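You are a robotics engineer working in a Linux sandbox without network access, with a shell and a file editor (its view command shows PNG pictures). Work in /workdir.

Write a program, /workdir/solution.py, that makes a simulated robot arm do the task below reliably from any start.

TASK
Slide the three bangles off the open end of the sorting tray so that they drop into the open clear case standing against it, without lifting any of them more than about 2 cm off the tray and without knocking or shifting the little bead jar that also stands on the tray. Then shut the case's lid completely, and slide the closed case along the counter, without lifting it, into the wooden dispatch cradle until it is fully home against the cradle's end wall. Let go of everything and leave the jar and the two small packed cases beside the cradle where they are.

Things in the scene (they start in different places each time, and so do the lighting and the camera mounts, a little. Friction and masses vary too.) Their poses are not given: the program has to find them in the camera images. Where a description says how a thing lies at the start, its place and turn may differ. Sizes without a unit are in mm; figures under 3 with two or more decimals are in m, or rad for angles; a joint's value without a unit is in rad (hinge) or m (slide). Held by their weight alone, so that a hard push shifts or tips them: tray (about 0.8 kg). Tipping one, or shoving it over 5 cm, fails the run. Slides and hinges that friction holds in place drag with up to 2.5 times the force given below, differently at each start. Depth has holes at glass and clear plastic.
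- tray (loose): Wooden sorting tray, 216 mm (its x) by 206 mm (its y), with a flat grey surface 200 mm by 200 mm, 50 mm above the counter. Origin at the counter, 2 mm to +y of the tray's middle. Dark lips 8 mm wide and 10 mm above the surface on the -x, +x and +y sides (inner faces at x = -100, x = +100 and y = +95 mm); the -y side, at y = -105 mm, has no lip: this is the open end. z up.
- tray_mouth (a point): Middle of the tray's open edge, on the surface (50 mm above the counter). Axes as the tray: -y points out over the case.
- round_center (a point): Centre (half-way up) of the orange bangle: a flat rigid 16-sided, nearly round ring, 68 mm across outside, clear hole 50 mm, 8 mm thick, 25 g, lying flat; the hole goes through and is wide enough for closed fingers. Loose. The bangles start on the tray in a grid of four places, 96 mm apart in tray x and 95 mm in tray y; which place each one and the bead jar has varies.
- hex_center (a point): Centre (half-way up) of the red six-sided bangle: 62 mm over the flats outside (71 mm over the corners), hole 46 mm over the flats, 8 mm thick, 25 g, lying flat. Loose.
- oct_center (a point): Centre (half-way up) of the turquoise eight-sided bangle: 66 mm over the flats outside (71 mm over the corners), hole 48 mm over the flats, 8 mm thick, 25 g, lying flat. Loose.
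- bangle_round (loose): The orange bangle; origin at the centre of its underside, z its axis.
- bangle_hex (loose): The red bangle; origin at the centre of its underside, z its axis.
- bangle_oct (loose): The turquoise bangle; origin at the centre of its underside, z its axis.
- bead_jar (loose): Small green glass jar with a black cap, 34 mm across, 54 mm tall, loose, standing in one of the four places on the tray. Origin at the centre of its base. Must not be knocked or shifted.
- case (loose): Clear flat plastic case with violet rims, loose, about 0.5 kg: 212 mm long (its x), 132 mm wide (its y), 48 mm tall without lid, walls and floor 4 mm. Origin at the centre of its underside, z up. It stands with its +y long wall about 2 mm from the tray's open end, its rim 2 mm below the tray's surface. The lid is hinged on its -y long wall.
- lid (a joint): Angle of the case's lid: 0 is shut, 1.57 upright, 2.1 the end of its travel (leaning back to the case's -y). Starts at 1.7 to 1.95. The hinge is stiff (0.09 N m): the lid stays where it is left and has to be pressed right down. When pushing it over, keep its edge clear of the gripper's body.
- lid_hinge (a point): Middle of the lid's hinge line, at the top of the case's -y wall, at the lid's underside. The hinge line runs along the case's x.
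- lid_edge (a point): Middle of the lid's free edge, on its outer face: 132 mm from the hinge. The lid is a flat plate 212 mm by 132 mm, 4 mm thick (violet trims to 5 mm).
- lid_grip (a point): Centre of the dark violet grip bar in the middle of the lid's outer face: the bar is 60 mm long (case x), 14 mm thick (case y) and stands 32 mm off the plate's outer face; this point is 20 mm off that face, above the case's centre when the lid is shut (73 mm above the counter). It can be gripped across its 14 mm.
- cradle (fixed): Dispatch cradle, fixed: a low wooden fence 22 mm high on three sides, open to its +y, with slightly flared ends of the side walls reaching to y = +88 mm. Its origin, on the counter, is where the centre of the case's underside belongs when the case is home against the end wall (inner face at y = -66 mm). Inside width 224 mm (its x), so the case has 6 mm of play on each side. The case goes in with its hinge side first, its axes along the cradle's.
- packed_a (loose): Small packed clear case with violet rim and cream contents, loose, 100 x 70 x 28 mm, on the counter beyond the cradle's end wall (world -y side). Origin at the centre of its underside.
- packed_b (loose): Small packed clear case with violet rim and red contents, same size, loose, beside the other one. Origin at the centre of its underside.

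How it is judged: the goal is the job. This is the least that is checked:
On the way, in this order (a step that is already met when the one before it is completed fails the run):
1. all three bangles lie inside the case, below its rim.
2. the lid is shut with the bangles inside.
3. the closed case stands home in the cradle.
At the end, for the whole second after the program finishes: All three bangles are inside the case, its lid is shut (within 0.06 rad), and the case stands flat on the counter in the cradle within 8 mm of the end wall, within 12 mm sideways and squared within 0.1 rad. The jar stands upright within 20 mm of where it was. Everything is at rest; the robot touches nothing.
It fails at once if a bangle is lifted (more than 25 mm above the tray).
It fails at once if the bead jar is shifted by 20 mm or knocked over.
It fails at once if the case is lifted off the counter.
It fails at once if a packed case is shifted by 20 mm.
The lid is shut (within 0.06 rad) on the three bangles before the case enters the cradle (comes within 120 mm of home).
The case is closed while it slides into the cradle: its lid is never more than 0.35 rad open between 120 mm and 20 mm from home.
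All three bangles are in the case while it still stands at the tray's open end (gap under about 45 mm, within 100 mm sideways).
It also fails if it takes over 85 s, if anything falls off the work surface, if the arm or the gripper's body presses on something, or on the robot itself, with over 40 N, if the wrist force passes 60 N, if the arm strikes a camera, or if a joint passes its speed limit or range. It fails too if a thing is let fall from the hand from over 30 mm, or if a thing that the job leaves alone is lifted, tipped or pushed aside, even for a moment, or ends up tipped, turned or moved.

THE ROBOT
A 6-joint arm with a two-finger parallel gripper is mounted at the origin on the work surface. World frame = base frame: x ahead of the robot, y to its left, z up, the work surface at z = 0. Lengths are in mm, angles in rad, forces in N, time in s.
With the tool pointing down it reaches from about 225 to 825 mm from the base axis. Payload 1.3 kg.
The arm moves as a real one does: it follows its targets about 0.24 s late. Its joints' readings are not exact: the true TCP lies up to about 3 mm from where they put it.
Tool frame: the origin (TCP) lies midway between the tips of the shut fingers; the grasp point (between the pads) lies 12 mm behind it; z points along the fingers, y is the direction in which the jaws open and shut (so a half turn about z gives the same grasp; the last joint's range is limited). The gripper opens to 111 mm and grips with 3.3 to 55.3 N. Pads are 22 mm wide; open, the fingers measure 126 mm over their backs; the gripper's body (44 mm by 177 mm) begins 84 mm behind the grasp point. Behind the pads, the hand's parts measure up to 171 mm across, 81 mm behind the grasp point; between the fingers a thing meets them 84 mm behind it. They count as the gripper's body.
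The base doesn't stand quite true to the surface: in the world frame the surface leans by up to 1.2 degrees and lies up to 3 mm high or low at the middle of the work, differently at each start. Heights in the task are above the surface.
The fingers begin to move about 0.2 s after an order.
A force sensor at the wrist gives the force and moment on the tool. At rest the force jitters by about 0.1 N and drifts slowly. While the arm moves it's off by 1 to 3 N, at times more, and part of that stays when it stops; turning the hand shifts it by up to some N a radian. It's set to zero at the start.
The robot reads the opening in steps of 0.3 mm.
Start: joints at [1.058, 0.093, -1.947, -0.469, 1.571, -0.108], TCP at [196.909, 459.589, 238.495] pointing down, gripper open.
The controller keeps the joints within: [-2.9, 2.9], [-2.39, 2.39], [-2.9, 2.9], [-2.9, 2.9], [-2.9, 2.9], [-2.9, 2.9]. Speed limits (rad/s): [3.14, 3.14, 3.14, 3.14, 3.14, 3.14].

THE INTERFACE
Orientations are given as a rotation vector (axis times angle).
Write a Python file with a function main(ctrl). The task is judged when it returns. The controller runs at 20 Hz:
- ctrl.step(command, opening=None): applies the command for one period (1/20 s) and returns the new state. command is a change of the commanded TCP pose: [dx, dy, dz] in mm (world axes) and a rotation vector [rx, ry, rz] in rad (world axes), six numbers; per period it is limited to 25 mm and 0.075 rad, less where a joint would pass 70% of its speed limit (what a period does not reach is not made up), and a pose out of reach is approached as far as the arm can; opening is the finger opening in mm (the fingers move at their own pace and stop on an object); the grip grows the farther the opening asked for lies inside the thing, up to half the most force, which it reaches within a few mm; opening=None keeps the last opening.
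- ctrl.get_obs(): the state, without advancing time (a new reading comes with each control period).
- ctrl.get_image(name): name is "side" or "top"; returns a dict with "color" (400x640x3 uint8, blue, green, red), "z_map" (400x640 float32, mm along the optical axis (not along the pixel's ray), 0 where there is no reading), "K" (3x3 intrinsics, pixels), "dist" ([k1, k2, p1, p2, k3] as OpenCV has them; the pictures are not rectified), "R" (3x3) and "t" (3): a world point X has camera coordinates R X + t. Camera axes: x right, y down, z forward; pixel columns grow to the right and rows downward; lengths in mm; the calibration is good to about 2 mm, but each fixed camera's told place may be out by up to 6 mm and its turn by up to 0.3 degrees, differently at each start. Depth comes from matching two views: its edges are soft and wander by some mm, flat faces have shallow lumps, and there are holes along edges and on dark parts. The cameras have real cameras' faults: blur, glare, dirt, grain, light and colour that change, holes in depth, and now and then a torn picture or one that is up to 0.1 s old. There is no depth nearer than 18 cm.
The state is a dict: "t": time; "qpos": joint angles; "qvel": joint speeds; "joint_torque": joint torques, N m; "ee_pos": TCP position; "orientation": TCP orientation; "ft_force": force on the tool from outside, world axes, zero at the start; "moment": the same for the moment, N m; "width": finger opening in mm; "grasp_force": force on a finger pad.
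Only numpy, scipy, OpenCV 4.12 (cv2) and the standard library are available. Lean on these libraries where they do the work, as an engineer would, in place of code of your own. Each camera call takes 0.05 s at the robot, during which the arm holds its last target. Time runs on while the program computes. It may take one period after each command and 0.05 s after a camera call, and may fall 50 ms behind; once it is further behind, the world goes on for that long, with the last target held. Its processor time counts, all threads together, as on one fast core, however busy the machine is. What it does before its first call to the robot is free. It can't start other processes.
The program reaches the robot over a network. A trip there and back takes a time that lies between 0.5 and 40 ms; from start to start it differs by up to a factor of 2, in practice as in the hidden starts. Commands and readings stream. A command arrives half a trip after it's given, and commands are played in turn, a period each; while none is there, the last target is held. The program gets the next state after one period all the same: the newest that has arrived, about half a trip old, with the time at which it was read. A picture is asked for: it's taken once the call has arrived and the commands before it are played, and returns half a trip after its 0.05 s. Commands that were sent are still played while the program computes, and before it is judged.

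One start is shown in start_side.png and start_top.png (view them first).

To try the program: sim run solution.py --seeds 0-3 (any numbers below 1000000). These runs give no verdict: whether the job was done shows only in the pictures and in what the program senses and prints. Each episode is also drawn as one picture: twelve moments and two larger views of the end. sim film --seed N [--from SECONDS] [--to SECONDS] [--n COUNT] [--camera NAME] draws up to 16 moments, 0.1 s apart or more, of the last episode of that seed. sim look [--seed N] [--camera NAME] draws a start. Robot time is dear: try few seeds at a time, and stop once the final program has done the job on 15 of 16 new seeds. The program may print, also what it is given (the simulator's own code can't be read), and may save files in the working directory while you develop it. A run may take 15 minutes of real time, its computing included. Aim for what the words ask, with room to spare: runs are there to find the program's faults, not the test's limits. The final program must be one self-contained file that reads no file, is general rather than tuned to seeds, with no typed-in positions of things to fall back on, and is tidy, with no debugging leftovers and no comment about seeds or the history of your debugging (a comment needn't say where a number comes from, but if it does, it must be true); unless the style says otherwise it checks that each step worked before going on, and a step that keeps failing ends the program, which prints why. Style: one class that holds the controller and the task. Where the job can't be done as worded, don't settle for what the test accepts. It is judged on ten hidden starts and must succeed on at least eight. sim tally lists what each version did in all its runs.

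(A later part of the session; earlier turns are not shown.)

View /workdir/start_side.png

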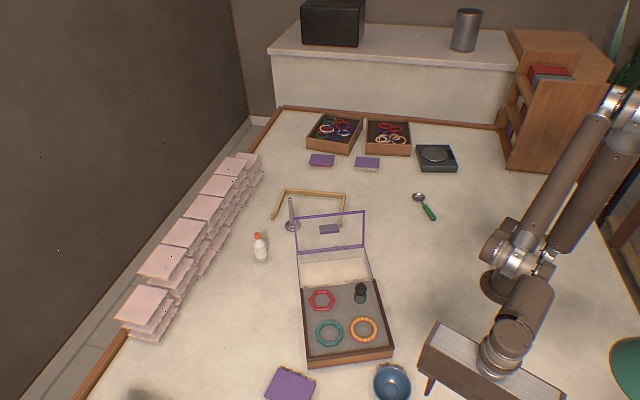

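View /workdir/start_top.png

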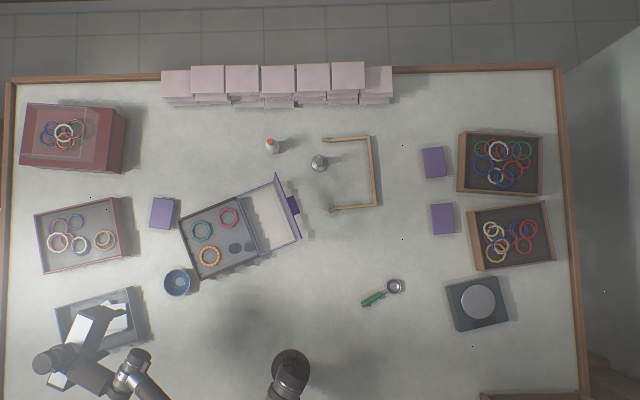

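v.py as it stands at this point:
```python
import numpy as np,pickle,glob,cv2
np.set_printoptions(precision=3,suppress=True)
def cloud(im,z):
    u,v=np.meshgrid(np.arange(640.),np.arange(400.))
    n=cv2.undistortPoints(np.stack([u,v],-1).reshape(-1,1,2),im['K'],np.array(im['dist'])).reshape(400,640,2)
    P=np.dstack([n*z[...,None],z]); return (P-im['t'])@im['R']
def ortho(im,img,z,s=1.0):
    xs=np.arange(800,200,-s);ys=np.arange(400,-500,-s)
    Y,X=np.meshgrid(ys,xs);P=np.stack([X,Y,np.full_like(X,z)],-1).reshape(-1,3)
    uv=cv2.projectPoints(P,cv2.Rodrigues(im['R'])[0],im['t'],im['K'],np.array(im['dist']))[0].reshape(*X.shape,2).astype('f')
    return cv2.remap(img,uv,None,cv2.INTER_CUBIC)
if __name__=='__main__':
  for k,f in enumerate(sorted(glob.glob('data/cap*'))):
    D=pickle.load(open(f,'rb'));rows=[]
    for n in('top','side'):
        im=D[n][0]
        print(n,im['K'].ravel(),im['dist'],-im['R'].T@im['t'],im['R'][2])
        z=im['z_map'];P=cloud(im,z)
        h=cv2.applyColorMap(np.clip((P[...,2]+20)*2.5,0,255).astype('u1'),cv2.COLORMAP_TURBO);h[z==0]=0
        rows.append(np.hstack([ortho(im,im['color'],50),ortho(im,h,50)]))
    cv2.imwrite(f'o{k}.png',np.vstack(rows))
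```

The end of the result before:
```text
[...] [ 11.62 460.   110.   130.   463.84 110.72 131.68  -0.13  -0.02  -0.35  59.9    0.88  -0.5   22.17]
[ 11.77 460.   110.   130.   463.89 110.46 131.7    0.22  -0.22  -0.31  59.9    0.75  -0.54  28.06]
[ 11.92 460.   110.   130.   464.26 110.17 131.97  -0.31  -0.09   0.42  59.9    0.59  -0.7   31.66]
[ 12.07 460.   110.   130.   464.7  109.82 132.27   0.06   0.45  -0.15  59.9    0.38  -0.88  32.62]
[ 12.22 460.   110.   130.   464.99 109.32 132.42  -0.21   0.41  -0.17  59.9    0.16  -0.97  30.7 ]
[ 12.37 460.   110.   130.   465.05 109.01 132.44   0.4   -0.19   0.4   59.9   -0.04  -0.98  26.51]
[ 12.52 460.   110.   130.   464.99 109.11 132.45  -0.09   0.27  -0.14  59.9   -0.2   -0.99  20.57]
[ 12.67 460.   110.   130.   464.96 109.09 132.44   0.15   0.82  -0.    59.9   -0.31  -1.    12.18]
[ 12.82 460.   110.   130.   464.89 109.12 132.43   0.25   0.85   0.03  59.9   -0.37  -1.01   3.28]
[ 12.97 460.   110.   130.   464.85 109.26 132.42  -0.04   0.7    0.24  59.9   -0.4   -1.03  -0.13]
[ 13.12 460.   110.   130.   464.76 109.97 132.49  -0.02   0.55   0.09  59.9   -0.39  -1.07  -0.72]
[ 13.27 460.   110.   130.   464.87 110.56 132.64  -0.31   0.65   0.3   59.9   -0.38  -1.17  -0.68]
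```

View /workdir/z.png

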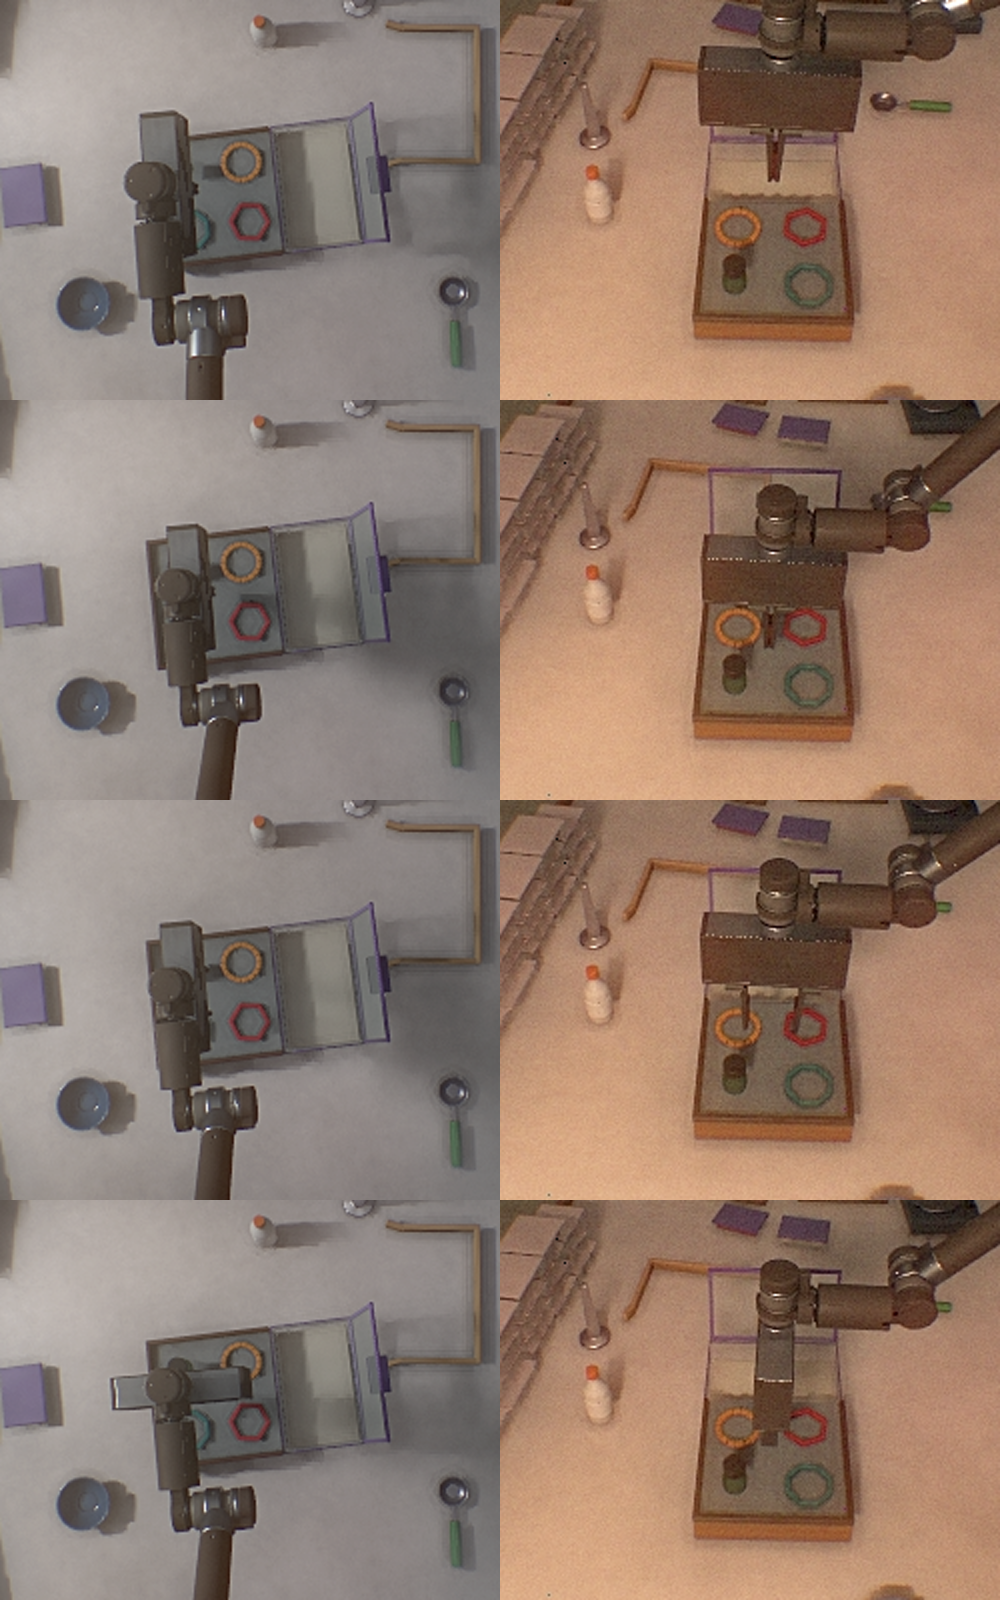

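```bash
cd /workdir; cat > v2.py <<'E'
from v import *
from scipy.spatial.transform import Rotation as Rot
L,I=pickle.load(open('data/t1.pkl','rb'))
rows=[]
for o,a,b in I[1:]:
  R=Rot.from_rotvec(o['orientation']).as_matrix();row=[]
  for im in(a,b):
    P=cloud(im,im['z_map']);ok=im['z_map']>0
    Q=(P[ok]-o['ee_pos'])@R;Q[:,2]*=-1;C=im['color'][ok]
    m=(abs(Q[:,0])<120)&(abs(Q[:,1])<120)&(Q[:,2]>-5)&(Q[:,2]<330);Q=Q[m];C=C[m]
    col=cv2.applyColorMap(np.clip(Q[:,2]*.8,0,255).astype('u1')[:,None],cv2.COLORMAP_TURBO)[:,0]
    for ax in ((1,0),(1,2)) if im is a else ((1,2),(0,2)):
      img=np.full((480,480,3),255,'u1')
      for q,c in zip(Q,col):
        cv2.circle(img,(int(240+2*q[ax[0]]),int(240+2*q[ax[1]]) if ax[1]!=2 else int(470-1.5*q[2])),2,c.tolist(),-1)
      if ax[1]==0:cv2.rectangle(img,(240-177,240-44),(240+177,240+44),0)
      else:
        w=177 if ax[0]==1 else 44
        cv2.rectangle(img,(240-w,470-144),(240+w,470-255),0)
      row.append(img)
    if im is a:
      m=(abs(Q[:,0])<14)&(abs(Q[:,1])<80)&(abs(Q[:,1])>50);print(np.percentile(Q[m,2],[10,30,50]))
  rows.append(np.hstack(row))
cv2.imwrite('z.png',np.vstack([rows[0],rows[2],rows[3]]))
for f in sorted(glob.glob('data/cap*')):
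  D=pickle.load(open(f,'rb'))
  for n in('top','side'):
    im=D[n][0];P=cloud(im,im['z_map']);P=P[im['z_map']>0];P=P[(P[:,0]>200)&(P[:,0]<750)&(abs(P[:,1]+50)<400)&(abs(P[:,2])<25)]
    A=np.c_[P[:,0]-500,P[:,1],np.ones(len(P))];m=np.ones(len(P),bool)
    for t in(10,6,5,5):c=np.linalg.lstsq(A[m],P[m,2])[0];r=P[:,2]-A@c;m=abs(r)<t
    print(n,np.degrees(c[:2]),c[2],r[m].std(), np.std(D[n][0]['z_map'][200:230,400:430]-D[n][1]['z_map'][200:230,400:430]))
E
python3 v2.py
```

View /workdir/z.png

```text
[182.44  184.712 244.661]
[180.617 183.757 243.259]
[180.628 183.305 241.87 ]
[180.606 182.307 183.536]
top [-0.758 -0.22 ] 0.057187353848073455 2.5809462944686303 230.03517
side [-0.791 -0.145] -0.49333762337905823 2.2573348169900522 142.47693
top [0.698 0.696] 3.428752098263912 2.563656485469198 139.15538
side [0.764 0.582] 1.7256810896601067 2.3365843837949316 115.85596
top [-1.03   0.247] 1.0259549881195686 2.5720517243738534 202.6204
side [-1.138 -0.153] -4.097112297368084 2.3375681566979662 261.86078
top [-0.634 -0.485] 2.315127305247816 2.5709992532750285 171.62933
side [-0.853 -0.259] -10.188156205387099 2.2461586775435625 145.4337
top [ 0.502 -1.01 ] 0.8401121788085605 2.574647039733846 208.67667
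side [ 0.719 -0.936] -3.0836725406890495 2.235962036881658 125.88254
```

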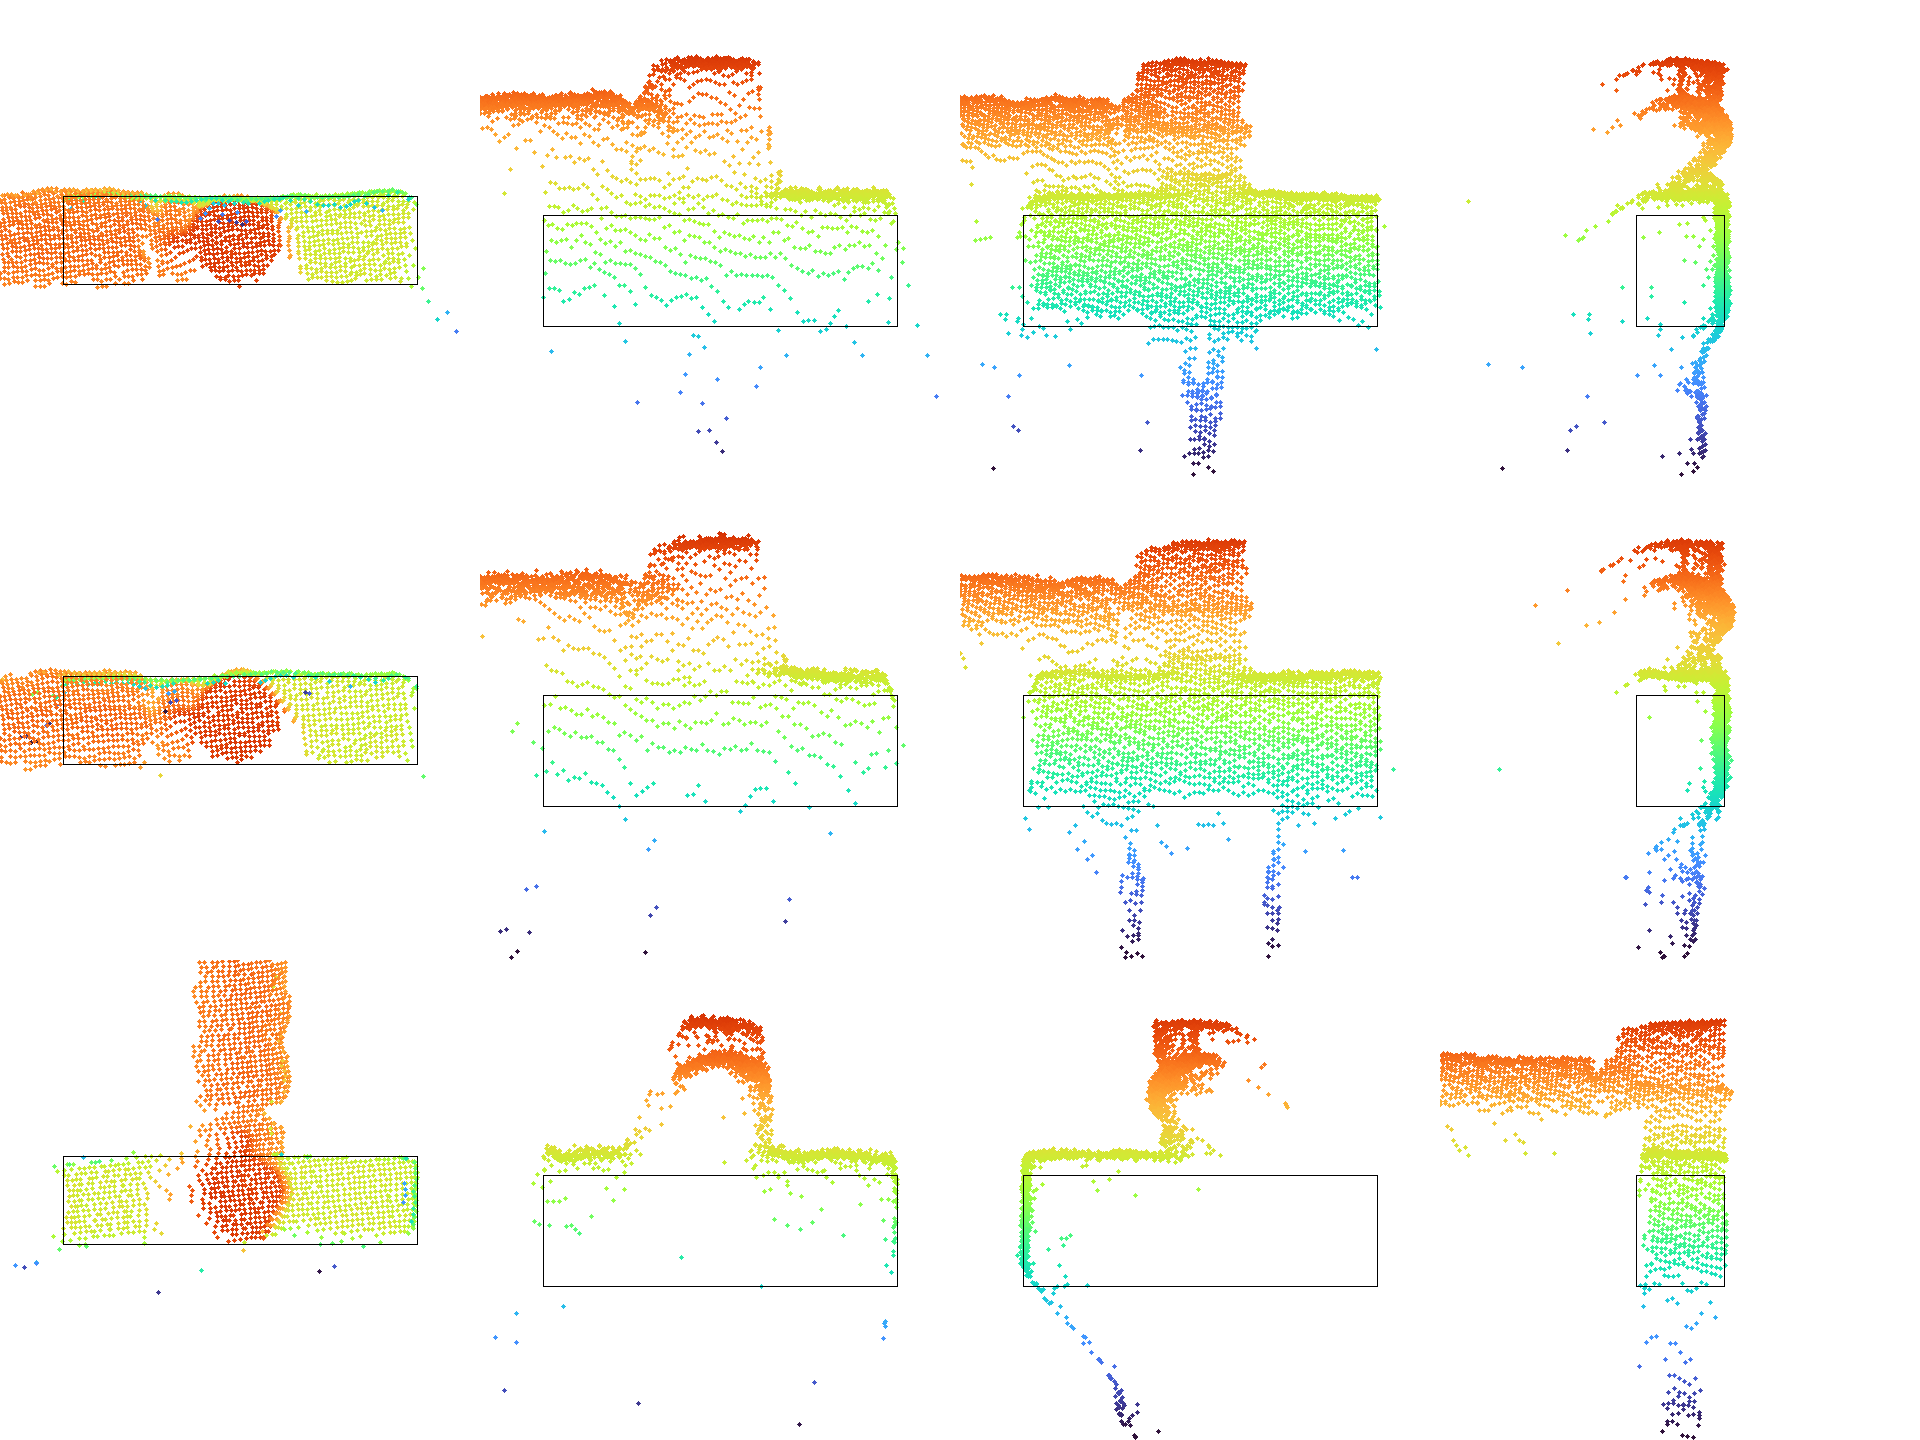

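```bash
cd /workdir; cat > solution.py <<'E'
"""Slide three bangles into a case, shut its lid and slide the case into a cradle.

Lengths are in mm, angles in rad, forces in N.  All geometry is held in the
counter frame: the world frame, levelled so that the counter is z = 0.  Things
have a pose (x, y, yaw); the hand has a pose (x, y, z, yaw) and points down.
"""
from types import SimpleNamespace

import cv2
import numpy as np
from scipy import ndimage, optimize, sparse
from scipy.sparse.csgraph import dijkstra
from scipy.spatial.transform import Rotation

cv2.setNumThreads(1)

# The robot.
PERIOD = 0.05
START_TCP = np.array([196.909, 459.589, 238.495])
START_YAW = 1.166
REACH = 825
FINGER_HALF = 11            # half the width of a pad
BODY_TOP = 183              # top face of the gripper's body, above the TCP
BODY_HALF = np.array([22, 88.5])

# The things, each in its own frame.
TRAY_Z, TRAY_EDGE = 50, -105
TRAY_BOX = (-108, 108, -105, 101)
PLACES = np.array([[x, y] for y in (-47.5, 47.5) for x in (-48, 48)])
RING_RADIUS = 29            # of a bangle's centre line
CASE_HALF = np.array([106, 66])
RIM_Z, LID_Z, LID_LENGTH = 48, 52, 132
BAR_WIDTH, BAR_GRIP_Z = 14, 61
CRADLE_WALL = np.array([[-127, 88], [-117, 62], [-117, -71], [117, -71], [117, 62], [127, 88]])
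CRADLE_THICKNESS = 10

# Hues, as directions in the plane (log R/G, log B/G).
BANGLES = {"red": (0.99, 0.14), "orange": (0.55, -0.83), "turquoise": (-1.0, -0.05)}
VIOLET, WOOD = (0.42, 0.91), (0.55, -0.83)

# The patch of counter that is mapped: x from, x to, y from, y to.
AREA = (140, 860, -620, 480)


# ---------------------------------------------------------------- geometry

def turn(yaw):
    return np.array([[np.cos(yaw), -np.sin(yaw)], [np.sin(yaw), np.cos(yaw)]])


def place(pose, points):
    """Points (x, y, ...) given in the frame of a pose, in the counter frame."""
    out = np.array(points, float)
    out[..., :2] = out[..., :2] @ turn(pose[2]).T + pose[:2]
    return out


def local(pose, points):
    """The inverse of place."""
    out = np.array(points, float)
    out[..., :2] = (out[..., :2] - pose[:2]) @ turn(pose[2])
    return out


def wrap(angle):
    return (angle + np.pi) % (2 * np.pi) - np.pi


def grid(box, cell, z=0.0):
    """Points over a box (x from, x to, y from, y to), indexed [x, y]."""
    x, y = np.meshgrid(np.arange(box[0], box[1] + 1e-6, cell),
                       np.arange(box[2], box[3] + 1e-6, cell), indexing="ij")
    return np.dstack([x, y, np.full_like(x, z)])


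def inside(points, box, margin=0):
    x, y = points[..., 0], points[..., 1]
    return (x > box[0] - margin) & (x < box[1] + margin) & (y > box[2] - margin) & (y < box[3] + margin)


def stripe(corners, z, flank):
    """Points along a polyline and along its two flanks, shape (3, n, 3)."""
    parts = []
    for a, b in zip(np.array(corners[:-1], float), np.array(corners[1:], float)):
        length = np.linalg.norm(b - a)
        line = np.linspace(a, b, int(length / 3) + 2)[1:-1]
        side = np.array([a[1] - b[1], b[0] - a[0]]) * flank / length
        parts.append([line, line + side, line - side])
    flat = np.concatenate(parts, axis=1)
    return np.dstack([flat, np.full(flat.shape[:2], float(z))])


def rectangle(x, y):
    return [(-x, -y), (x, -y), (x, y), (-x, y), (-x, -y)]


TRAY_LIPS = stripe([(-104, -102), (-104, 99), (104, 99), (104, -102)], 59, 9)
CASE_RIM = stripe(rectangle(104, 64), RIM_Z, 9)
LID_TRIM = stripe(rectangle(103, 63), 3, 9)
CRADLE_FENCE = stripe(CRADLE_WALL, 13, 13)


def on_lid(points, angle):
    """Points (x, y, height over the lid's underside) of the lid at an angle, in the case frame."""
    out = np.array(points, float)
    out[..., 1:] = (out[..., 1:] + [CASE_HALF[1], 0]) @ turn(angle).T + [-CASE_HALF[1], RIM_Z]
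    return out


# ------------------------------------------------------------------ vision

def median3(a, b, c):
    return np.maximum(np.minimum(a, b), np.minimum(np.maximum(a, b), c))


def sample(view, image, points):
    """Values of an image of the view at points of the counter frame."""
    seen = points.reshape(-1, 3) @ view.R.T + view.t
    xy = seen[:, :2] / seen[:, 2:]
    r2 = (xy ** 2).sum(1, keepdims=True)
    k1, k2, _, _, k3 = view.dist
    uv = xy * (1 + r2 * (k1 + r2 * (k2 + r2 * k3))) * np.diag(view.K)[:2] + view.K[:2, 2]
    return ndimage.map_coordinates(image, uv.T[::-1], order=1).reshape(points.shape[:-1])


def hue(view, direction):
    """How strongly each pixel shows a hue."""
    along = view.chroma @ np.float32(direction)
    across = view.chroma @ np.float32([-direction[1], direction[0]])
    return np.clip(along - np.maximum(np.abs(across) - 0.08, 0), -0.1, 0.6)


def contrast(view, image, points):
    """By how much a stripe stands out from its flanks."""
    line, left, right = sample(view, image, points)
    return np.mean(line - (left + right) / 2)


def climb(score, guess, steps):
    """The best parameters near a guess, and their score."""
    simplex = np.vstack([np.zeros(len(steps)), np.eye(len(steps))])
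    best = optimize.minimize(lambda u: -score(guess + u * steps), simplex[0], method="Nelder-Mead",
                             options=dict(initial_simplex=simplex, xatol=0.03, fatol=1e-3, maxfev=250))
    return guess + best.x * steps, -best.fun


def counter_plane(cloud):
    """Slopes and height (a, b, c) of the counter, z = a x + b y + c, in a cloud of world points."""
    points = cloud[::3, ::3].reshape(-1, 3)
    points = points[inside(points, AREA, -80) & (np.abs(points[:, 2]) < 35)]
    terms = np.c_[points[:, :2], np.ones(len(points))]
    keep = np.ones(len(points), bool)
    for band in (12, 8, 6, 5, 5):
        plane = np.linalg.lstsq(terms[keep], points[keep, 2], rcond=None)[0]
        keep = np.abs(terms @ plane - points[:, 2]) < band
    return plane


def levelling(plane):
    """Rotation and shift that take counter-frame points onto a plane of the world."""
    tilt = Rotation.from_rotvec([plane[1], -plane[0], 0]).as_matrix()
    return tilt, np.array([0, 0, plane[2]])


def fit_tray(view, guess):
    darkness = -view.brightness
    return climb(lambda p: contrast(view, darkness, place(p, TRAY_LIPS)), guess, np.array([4, 4, 0.03]))


def find_tray(view):
    """The tray is the raised slab of its size, turned so that three sides have dark lips."""
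    cell = 3
    points = grid(AREA, cell, TRAY_Z + 4)
    raised = (sample(view, view.height, points) > TRAY_Z - 14).astype(np.uint8)
    raised = cv2.morphologyEx(raised, cv2.MORPH_CLOSE, np.ones((2, 2), np.uint8))
    raised = ndimage.binary_fill_holes(raised).astype(np.uint8)
    raised = cv2.morphologyEx(raised, cv2.MORPH_OPEN, cv2.getStructuringElement(cv2.MORPH_ELLIPSE, (17, 17)))
    labels, count = ndimage.label(raised)
    fits = []
    for label in range(1, count + 1):
        centre, size, angle = cv2.minAreaRect(np.float32(points[labels == label][:, :2]))
        if 175 < min(size) and max(size) < 245 and np.hypot(*centre) < REACH:
            fits += [fit_tray(view, np.r_[centre, wrap(np.radians(angle) + k * np.pi / 2)]) for k in range(4)]
    if not fits:
        raise RuntimeError("the tray is not to be seen")
    return max(fits, key=lambda fit: fit[1])[0]


def fit_case(views, guess, angles):
    """Pose of the case, angle of its lid and the contrast of its violet rims."""
    violets = [hue(view, VIOLET) for view in views]

    def score(p):
        rims = place(p, np.concatenate([CASE_RIM, on_lid(LID_TRIM, p[3])], axis=1))
        return np.mean([contrast(view, violet, rims) for view, violet in zip(views, violets)])

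    starts = [np.r_[place(guess, [x, y]), guess[2], angle]
              for x in (-7, 0, 7) for y in (-6, 0) for angle in angles]
    best, strength = climb(score, max(starts, key=score), np.array([3, 3, 0.02, 0.04]))
    return best[:3], best[3], strength


def fit_cradle(view, guess):
    wood = hue(view, WOOD)
    return climb(lambda p: contrast(view, wood, place(p, CRADLE_FENCE)), guess, np.array([4, 4, 0.03]))


def find_cradle(view):
    """Match the fence, at every turn, against all that is low and wooden."""
    cell, half = 5, 34
    points = grid(AREA, cell, 13)
    height = sample(view, view.height, points)
    wood = np.clip(sample(view, hue(view, WOOD), points), 0, 0.25) * (height > 4) * (height < 30)
    wood = cv2.GaussianBlur(np.float32(wood), (0, 0), 1)
    matches = []
    for yaw in np.radians(np.arange(-180, 180, 5)):
        kernel = np.zeros((2 * half + 1,) * 2, np.float32)
        cells = np.rint(CRADLE_FENCE[..., :2] @ turn(yaw).T / cell).astype(int) + half
        for row, weight in zip(cells, (1, -0.5, -0.5)):
            np.add.at(kernel, tuple(row.T), weight)
        response = cv2.filter2D(wood, -1, kernel, borderType=cv2.BORDER_CONSTANT)
        at = np.unravel_index(response.argmax(), response.shape)
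        matches.append((response[at], *points[at][:2], yaw))
    pose, strength = fit_cradle(view, np.array(max(matches)[1:]))
    if strength < 0.04:
        raise RuntimeError("the cradle is not to be seen")
    return pose


def find_bangle(views, colour, pose, box, z):
    """Centre of the best ring of a colour within a box of a pose's frame, and its contrast."""
    cell, half = 1.5, 30
    pad = cell * half
    points = grid(np.add(box, [-pad, pad, -pad, pad]), cell, z)
    image = np.mean([sample(v, hue(v, BANGLES[colour]), place(pose, points)) for v in views], axis=0)
    radius = cell * np.hypot(*np.mgrid[-half:half + 1, -half:half + 1])
    band, hole, around = (np.exp(-((radius - RING_RADIUS - d) / 3) ** 2) for d in (0, -12, 12))
    kernel = band / band.sum() - (hole / hole.sum() + around / around.sum()) / 2
    response = cv2.matchTemplate(np.float32(image), np.float32(kernel), cv2.TM_CCORR)
    at = np.unravel_index(response.argmax(), response.shape)
    return points[half:, half:][at][:2], response[at]


def find_jar(view, tray):
    """The jar's cap is what stands highest on the tray; its centre in the tray frame."""
    points = local(tray, view.cloud)
    cap = points[inside(points, TRAY_BOX, -12) & (np.abs(points[..., 2] - TRAY_Z - 48) < 14)]
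    if len(cap) < 12:
        return None
    return np.median(cap[:, :2], axis=0)
E
cat > off.py <<'E'
import pickle,glob,time,sys
from solution import *
np.set_printoptions(precision=3,suppress=True)
def mk(frames,lev=None):
    f=frames[0];K=f['K'];dist=np.array(f['dist'])
    px=np.float32(np.dstack(np.meshgrid(np.arange(640),np.arange(400))))
    rays=np.dstack([cv2.undistortPoints(px.reshape(-1,1,2),K,dist).reshape(400,640,2),np.ones((400,640))])
    z=median3(*[x['z_map'] for x in frames]);c=np.log(np.float32(median3(*[x['color'] for x in frames]))+8)
    cloud=(rays*np.where(z>0,z,np.nan)[...,None]-f['t'])@f['R']
    T,s=lev or levelling(counter_plane(cloud))
    cloud=(cloud-s)@T
    ch=c[...,[2,0]]-c[...,1:2];m=inside(cloud,AREA)&(abs(cloud[...,2])<5)
    return SimpleNamespace(K=K,dist=dist,R=f['R']@T,t=f['t']+f['R']@s,cloud=cloud,height=np.nan_to_num(cloud[...,2]),chroma=ch-np.median(ch[m],0),brightness=c.mean(2),color=frames[0]['color'],lev=(T,s))
def draw(v,items,box,sc=4):
    im=cv2.resize(v.color,None,fx=sc,fy=sc,interpolation=2)
    for P in items:
        uv=cv2.projectPoints(P.reshape(-1,3),cv2.Rodrigues(v.R)[0],v.t,v.K,v.dist)[0][:,0]
        for u in uv[::2]:cv2.circle(im,tuple(((u+.5)*sc-.5).round().astype(int).tolist()),1,(0,255,0),-1)
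    return im[box[0]*sc:box[1]*sc,box[2]*sc:box[3]*sc]
if __name__=='__main__':
  rows=[]
  for f in sorted(glob.glob('data/cap*')):
    D=pickle.load(open(f,'rb'));t0=time.process_time()
    top,side=mk(D['top']),mk(D['side']);t1=time.process_time()
    tray=find_tray(top);ts,_=fit_tray(side,tray);print('tray',tray,ts-tray,_)
    side.t=side.t+side.R@np.r_[ts[:2]-tray[:2],0];t2=time.process_time()
    g=np.r_[place(tray,[0,-173]),tray[2]]
    for V in([top],[side],[top,side]):
        case,a,s=fit_case(V,g,np.arange(1.6,2.1,.07));print(' case',local(tray,case[:2]),case[2]-tray[2],a,s)
    t3=time.process_time();cr=find_cradle(top);t4=time.process_time();print(' cradle',cr,fit_cradle(top,cr)[1],fit_cradle(side,cr)[0]-cr)
    wood=hue(top,WOOD)
    def sc(p):
        x,y,fx,fy=p[3:];return contrast(top,wood,place(p,stripe([(-fx,88),(-x,62),(-x,y),(x,y),(x,62),(fx,88)],13,13)))
    print(' dims',climb(sc,np.r_[cr,117,-71,127,62],np.array([1,1,.01,2,.001,3,1]))[0][3:])
    R=[]
    for c in BANGLES:
        print(' ',c,*[find_bangle(V,c,tray,(-72,72,-100,70),55) for V in([top],[side])])
        p=find_bangle([top,side],c,tray,(-72,72,-100,70),55)[0];an=np.linspace(0,6.28,40);R.append(place(tray,np.c_[p[0]+29*np.cos(an),p[1]+29*np.sin(an),an*0+55]))
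    print(' jar',find_jar(top,tray),find_jar(side,tray),'times',t1-t0,t2-t1,t3-t2,t4-t3)
    it=R+[place(tray,TRAY_LIPS[0]),place(case,CASE_RIM[0]),place(case,on_lid(LID_TRIM[0],a)),place(cr,CRADLE_FENCE[0])]
    rows.append(np.hstack([draw(top,it,(110,280,160,430)),draw(side,it,(150,320,220,420))]))
  cv2.imwrite('z.png',np.vstack(rows[:3]));cv2.imwrite('z2.png',np.vstack(rows[3:]))
E
OMP_NUM_THREADS=1 python3 off.py
```

View /workdir/z.png

```text
tray [453.619 105.156   0.13 ] [4.551 3.325 0.   ] 0.48086705803871155
 case [   3.078 -169.241] 0.004536088024885032 1.8288725706267333 0.11901036649942398
 case [   2.627 -171.306] 0.010336209024100457 1.8204605710770705 0.16223300993442535
 case [   3.137 -169.786] 0.004380352193615322 1.825158378968376 0.13934408128261566
 cradle [ 640.893 -265.593    0.007] 0.23878848552703857 [-3.952 11.393 -0.013]
 dims [116.693 -70.999 123.429  62.59 ]
  red (array([-45., -52.]), np.float32(0.51702845)) (array([-46.5, -55. ]), np.float32(0.5269776))
  orange (array([ 54., -49.]), np.float32(0.3876542)) (array([ 52.5, -50.5]), np.float32(0.38077366))
  turquoise (array([-46.5,  48.5]), np.float32(0.18745005)) (array([-49.5,  45.5]), np.float32(0.18647292))
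 jar [54.582 48.01 ] [56.969 52.431] times 0.09002154999999995 0.043889398000000024 0.07868467899999998 0.12227926600000005
tray [438.667 269.519   0.193] [3.23  1.026 0.003] 0.5403110384941101
 case [   5.134 -169.289] 0.0036709360607506403 1.799485798512142 0.08502404391765594
 case [   3.812 -172.781] 0.0024165746846619984 1.8012035407566962 0.2003253549337387
 case [   4.18  -170.748] 0.006568536644295575 1.805106277676326 0.13093186914920807
 cradle [ 669.544 -206.426    0.018] 0.22174425423145294 [-3.102  0.257  0.002]
 dims [115.679 -70.999 123.868  63.222]
  red (array([49.5, 44. ]), np.float32(0.3670402)) (array([49.5, 41. ]), np.float32(0.6030762))
  orange (array([-40.5, -53.5]), np.float32(0.34921268)) (array([-40.5, -58. ]), np.float32(0.42595795))
  turquoise (array([-46.5,  47. ]), np.float32(0.2003575)) (array([-48.,  44.]), np.float32(0.31126928))
 jar [ 48.532 -46.713] [ 50.493 -45.74 ] times 0.0825288460000001 0.03807073099999991 0.08723053300000005 0.123987085
tray [439.629 196.469   0.464] [ 1.272 -3.984  0.004] 0.4059424102306366
 case [   1.938 -170.487] 0.0015214754817931553 1.7496779417236341 0.07463812828063965
 case [   1.666 -177.384] -0.009812488150525267 1.8296880577390797 0.1444402039051056
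 case [   2.067 -173.716] -0.00726529172651702 1.8783425079606368 0.0862201377749443
 cradle [ 612.607 -310.971   -0.001] 0.23506250977516174 [ 0.697 -0.986 -0.027]
 dims [117.272 -70.999 124.552  62.212]
  red (array([-48.,  47.]), np.float32(0.48200297)) (array([-49.5,  39.5]), np.float32(0.5167843))
  orange (array([-48., -52.]), np.float32(0.39103004)) (array([-49.5, -61. ]), np.float32(0.40742975))
  turquoise (array([ 52.5, -40. ]), np.float32(0.24557024)) (array([ 51. , -47.5]), np.float32(0.3492933))
 jar [45.116 40.31 ] [45.183 34.919] times 0.06936103700000018 0.04052441799999995 0.09242345899999993 0.12918406999999998
tray [655.107  14.374   2.936] [-7.803 -0.508  0.008] 0.7127082943916321
 case [  -6.218 -172.748] -0.006219767634571216 1.5956079644752064 0.003110740566626191
 case [  -7.322 -174.03 ] 0.015259960624555369 1.5198641807944788 0.0021726249251514673
 case [  -6.293 -172.921] -0.008507153059785555 1.601219276988234 0.0017666015774011612
 cradle [ 597.826 -376.657   -0.038] 0.18947257101535797 [ 4.216  7.5   -0.016]
 dims [117.158 -70.999 125.718  62.533]
  red (array([-45.,  65.]), np.float32(0.5159389)) (array([-46.5,  59. ]), np.float32(0.46034485))
  orange (array([-48. , -32.5]), np.float32(0.34064412)) (array([-49.5, -37. ]), np.float32(0.32450187))
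  turquoise (array([ 52.5, -38.5]), np.float32(0.27861926)) (array([ 51. , -44.5]), np.float32(0.29892737))
 jar [43.919 59.485] [50.924 54.337] times 0.07372568299999993 0.03836334100000016 0.08994996 0.12662095299999976
tray [571.63    4.785  -0.575] [ 4.456  6.376 -0.001] 0.624829888343811
 case [  -1.302 -170.524] 0.004143374777412889 1.8168311949628133 0.12247748672962189
 case [   3.296 -173.648] 0.017544679893907733 1.8186849782863028 0.15740276873111725
 case [   0.564 -171.32 ] 0.00353766342030426 1.812438158753719 0.11837071925401688
 cradle [ 432.3   -344.584   -0.086] 0.21381117403507233 [6.668 2.139 0.023]
 dims [116.465 -70.999 124.94   62.918]
  red (array([51., 38.]), np.float32(0.5039681)) (array([55.5, 35. ]), np.float32(0.47806078))
  orange (array([-51.,  38.]), np.float32(0.40656215)) (array([-46.5,  33.5]), np.float32(0.39631623))
  turquoise (array([ 49.5, -52. ]), np.float32(0.32646108)) (array([ 54., -55.]), np.float32(0.33482495))
 jar [-49.174 -56.041] [-48.136 -48.516] times 0.0649468599999996 0.04104761800000034 0.09753717499999981 0.1316285989999999
```

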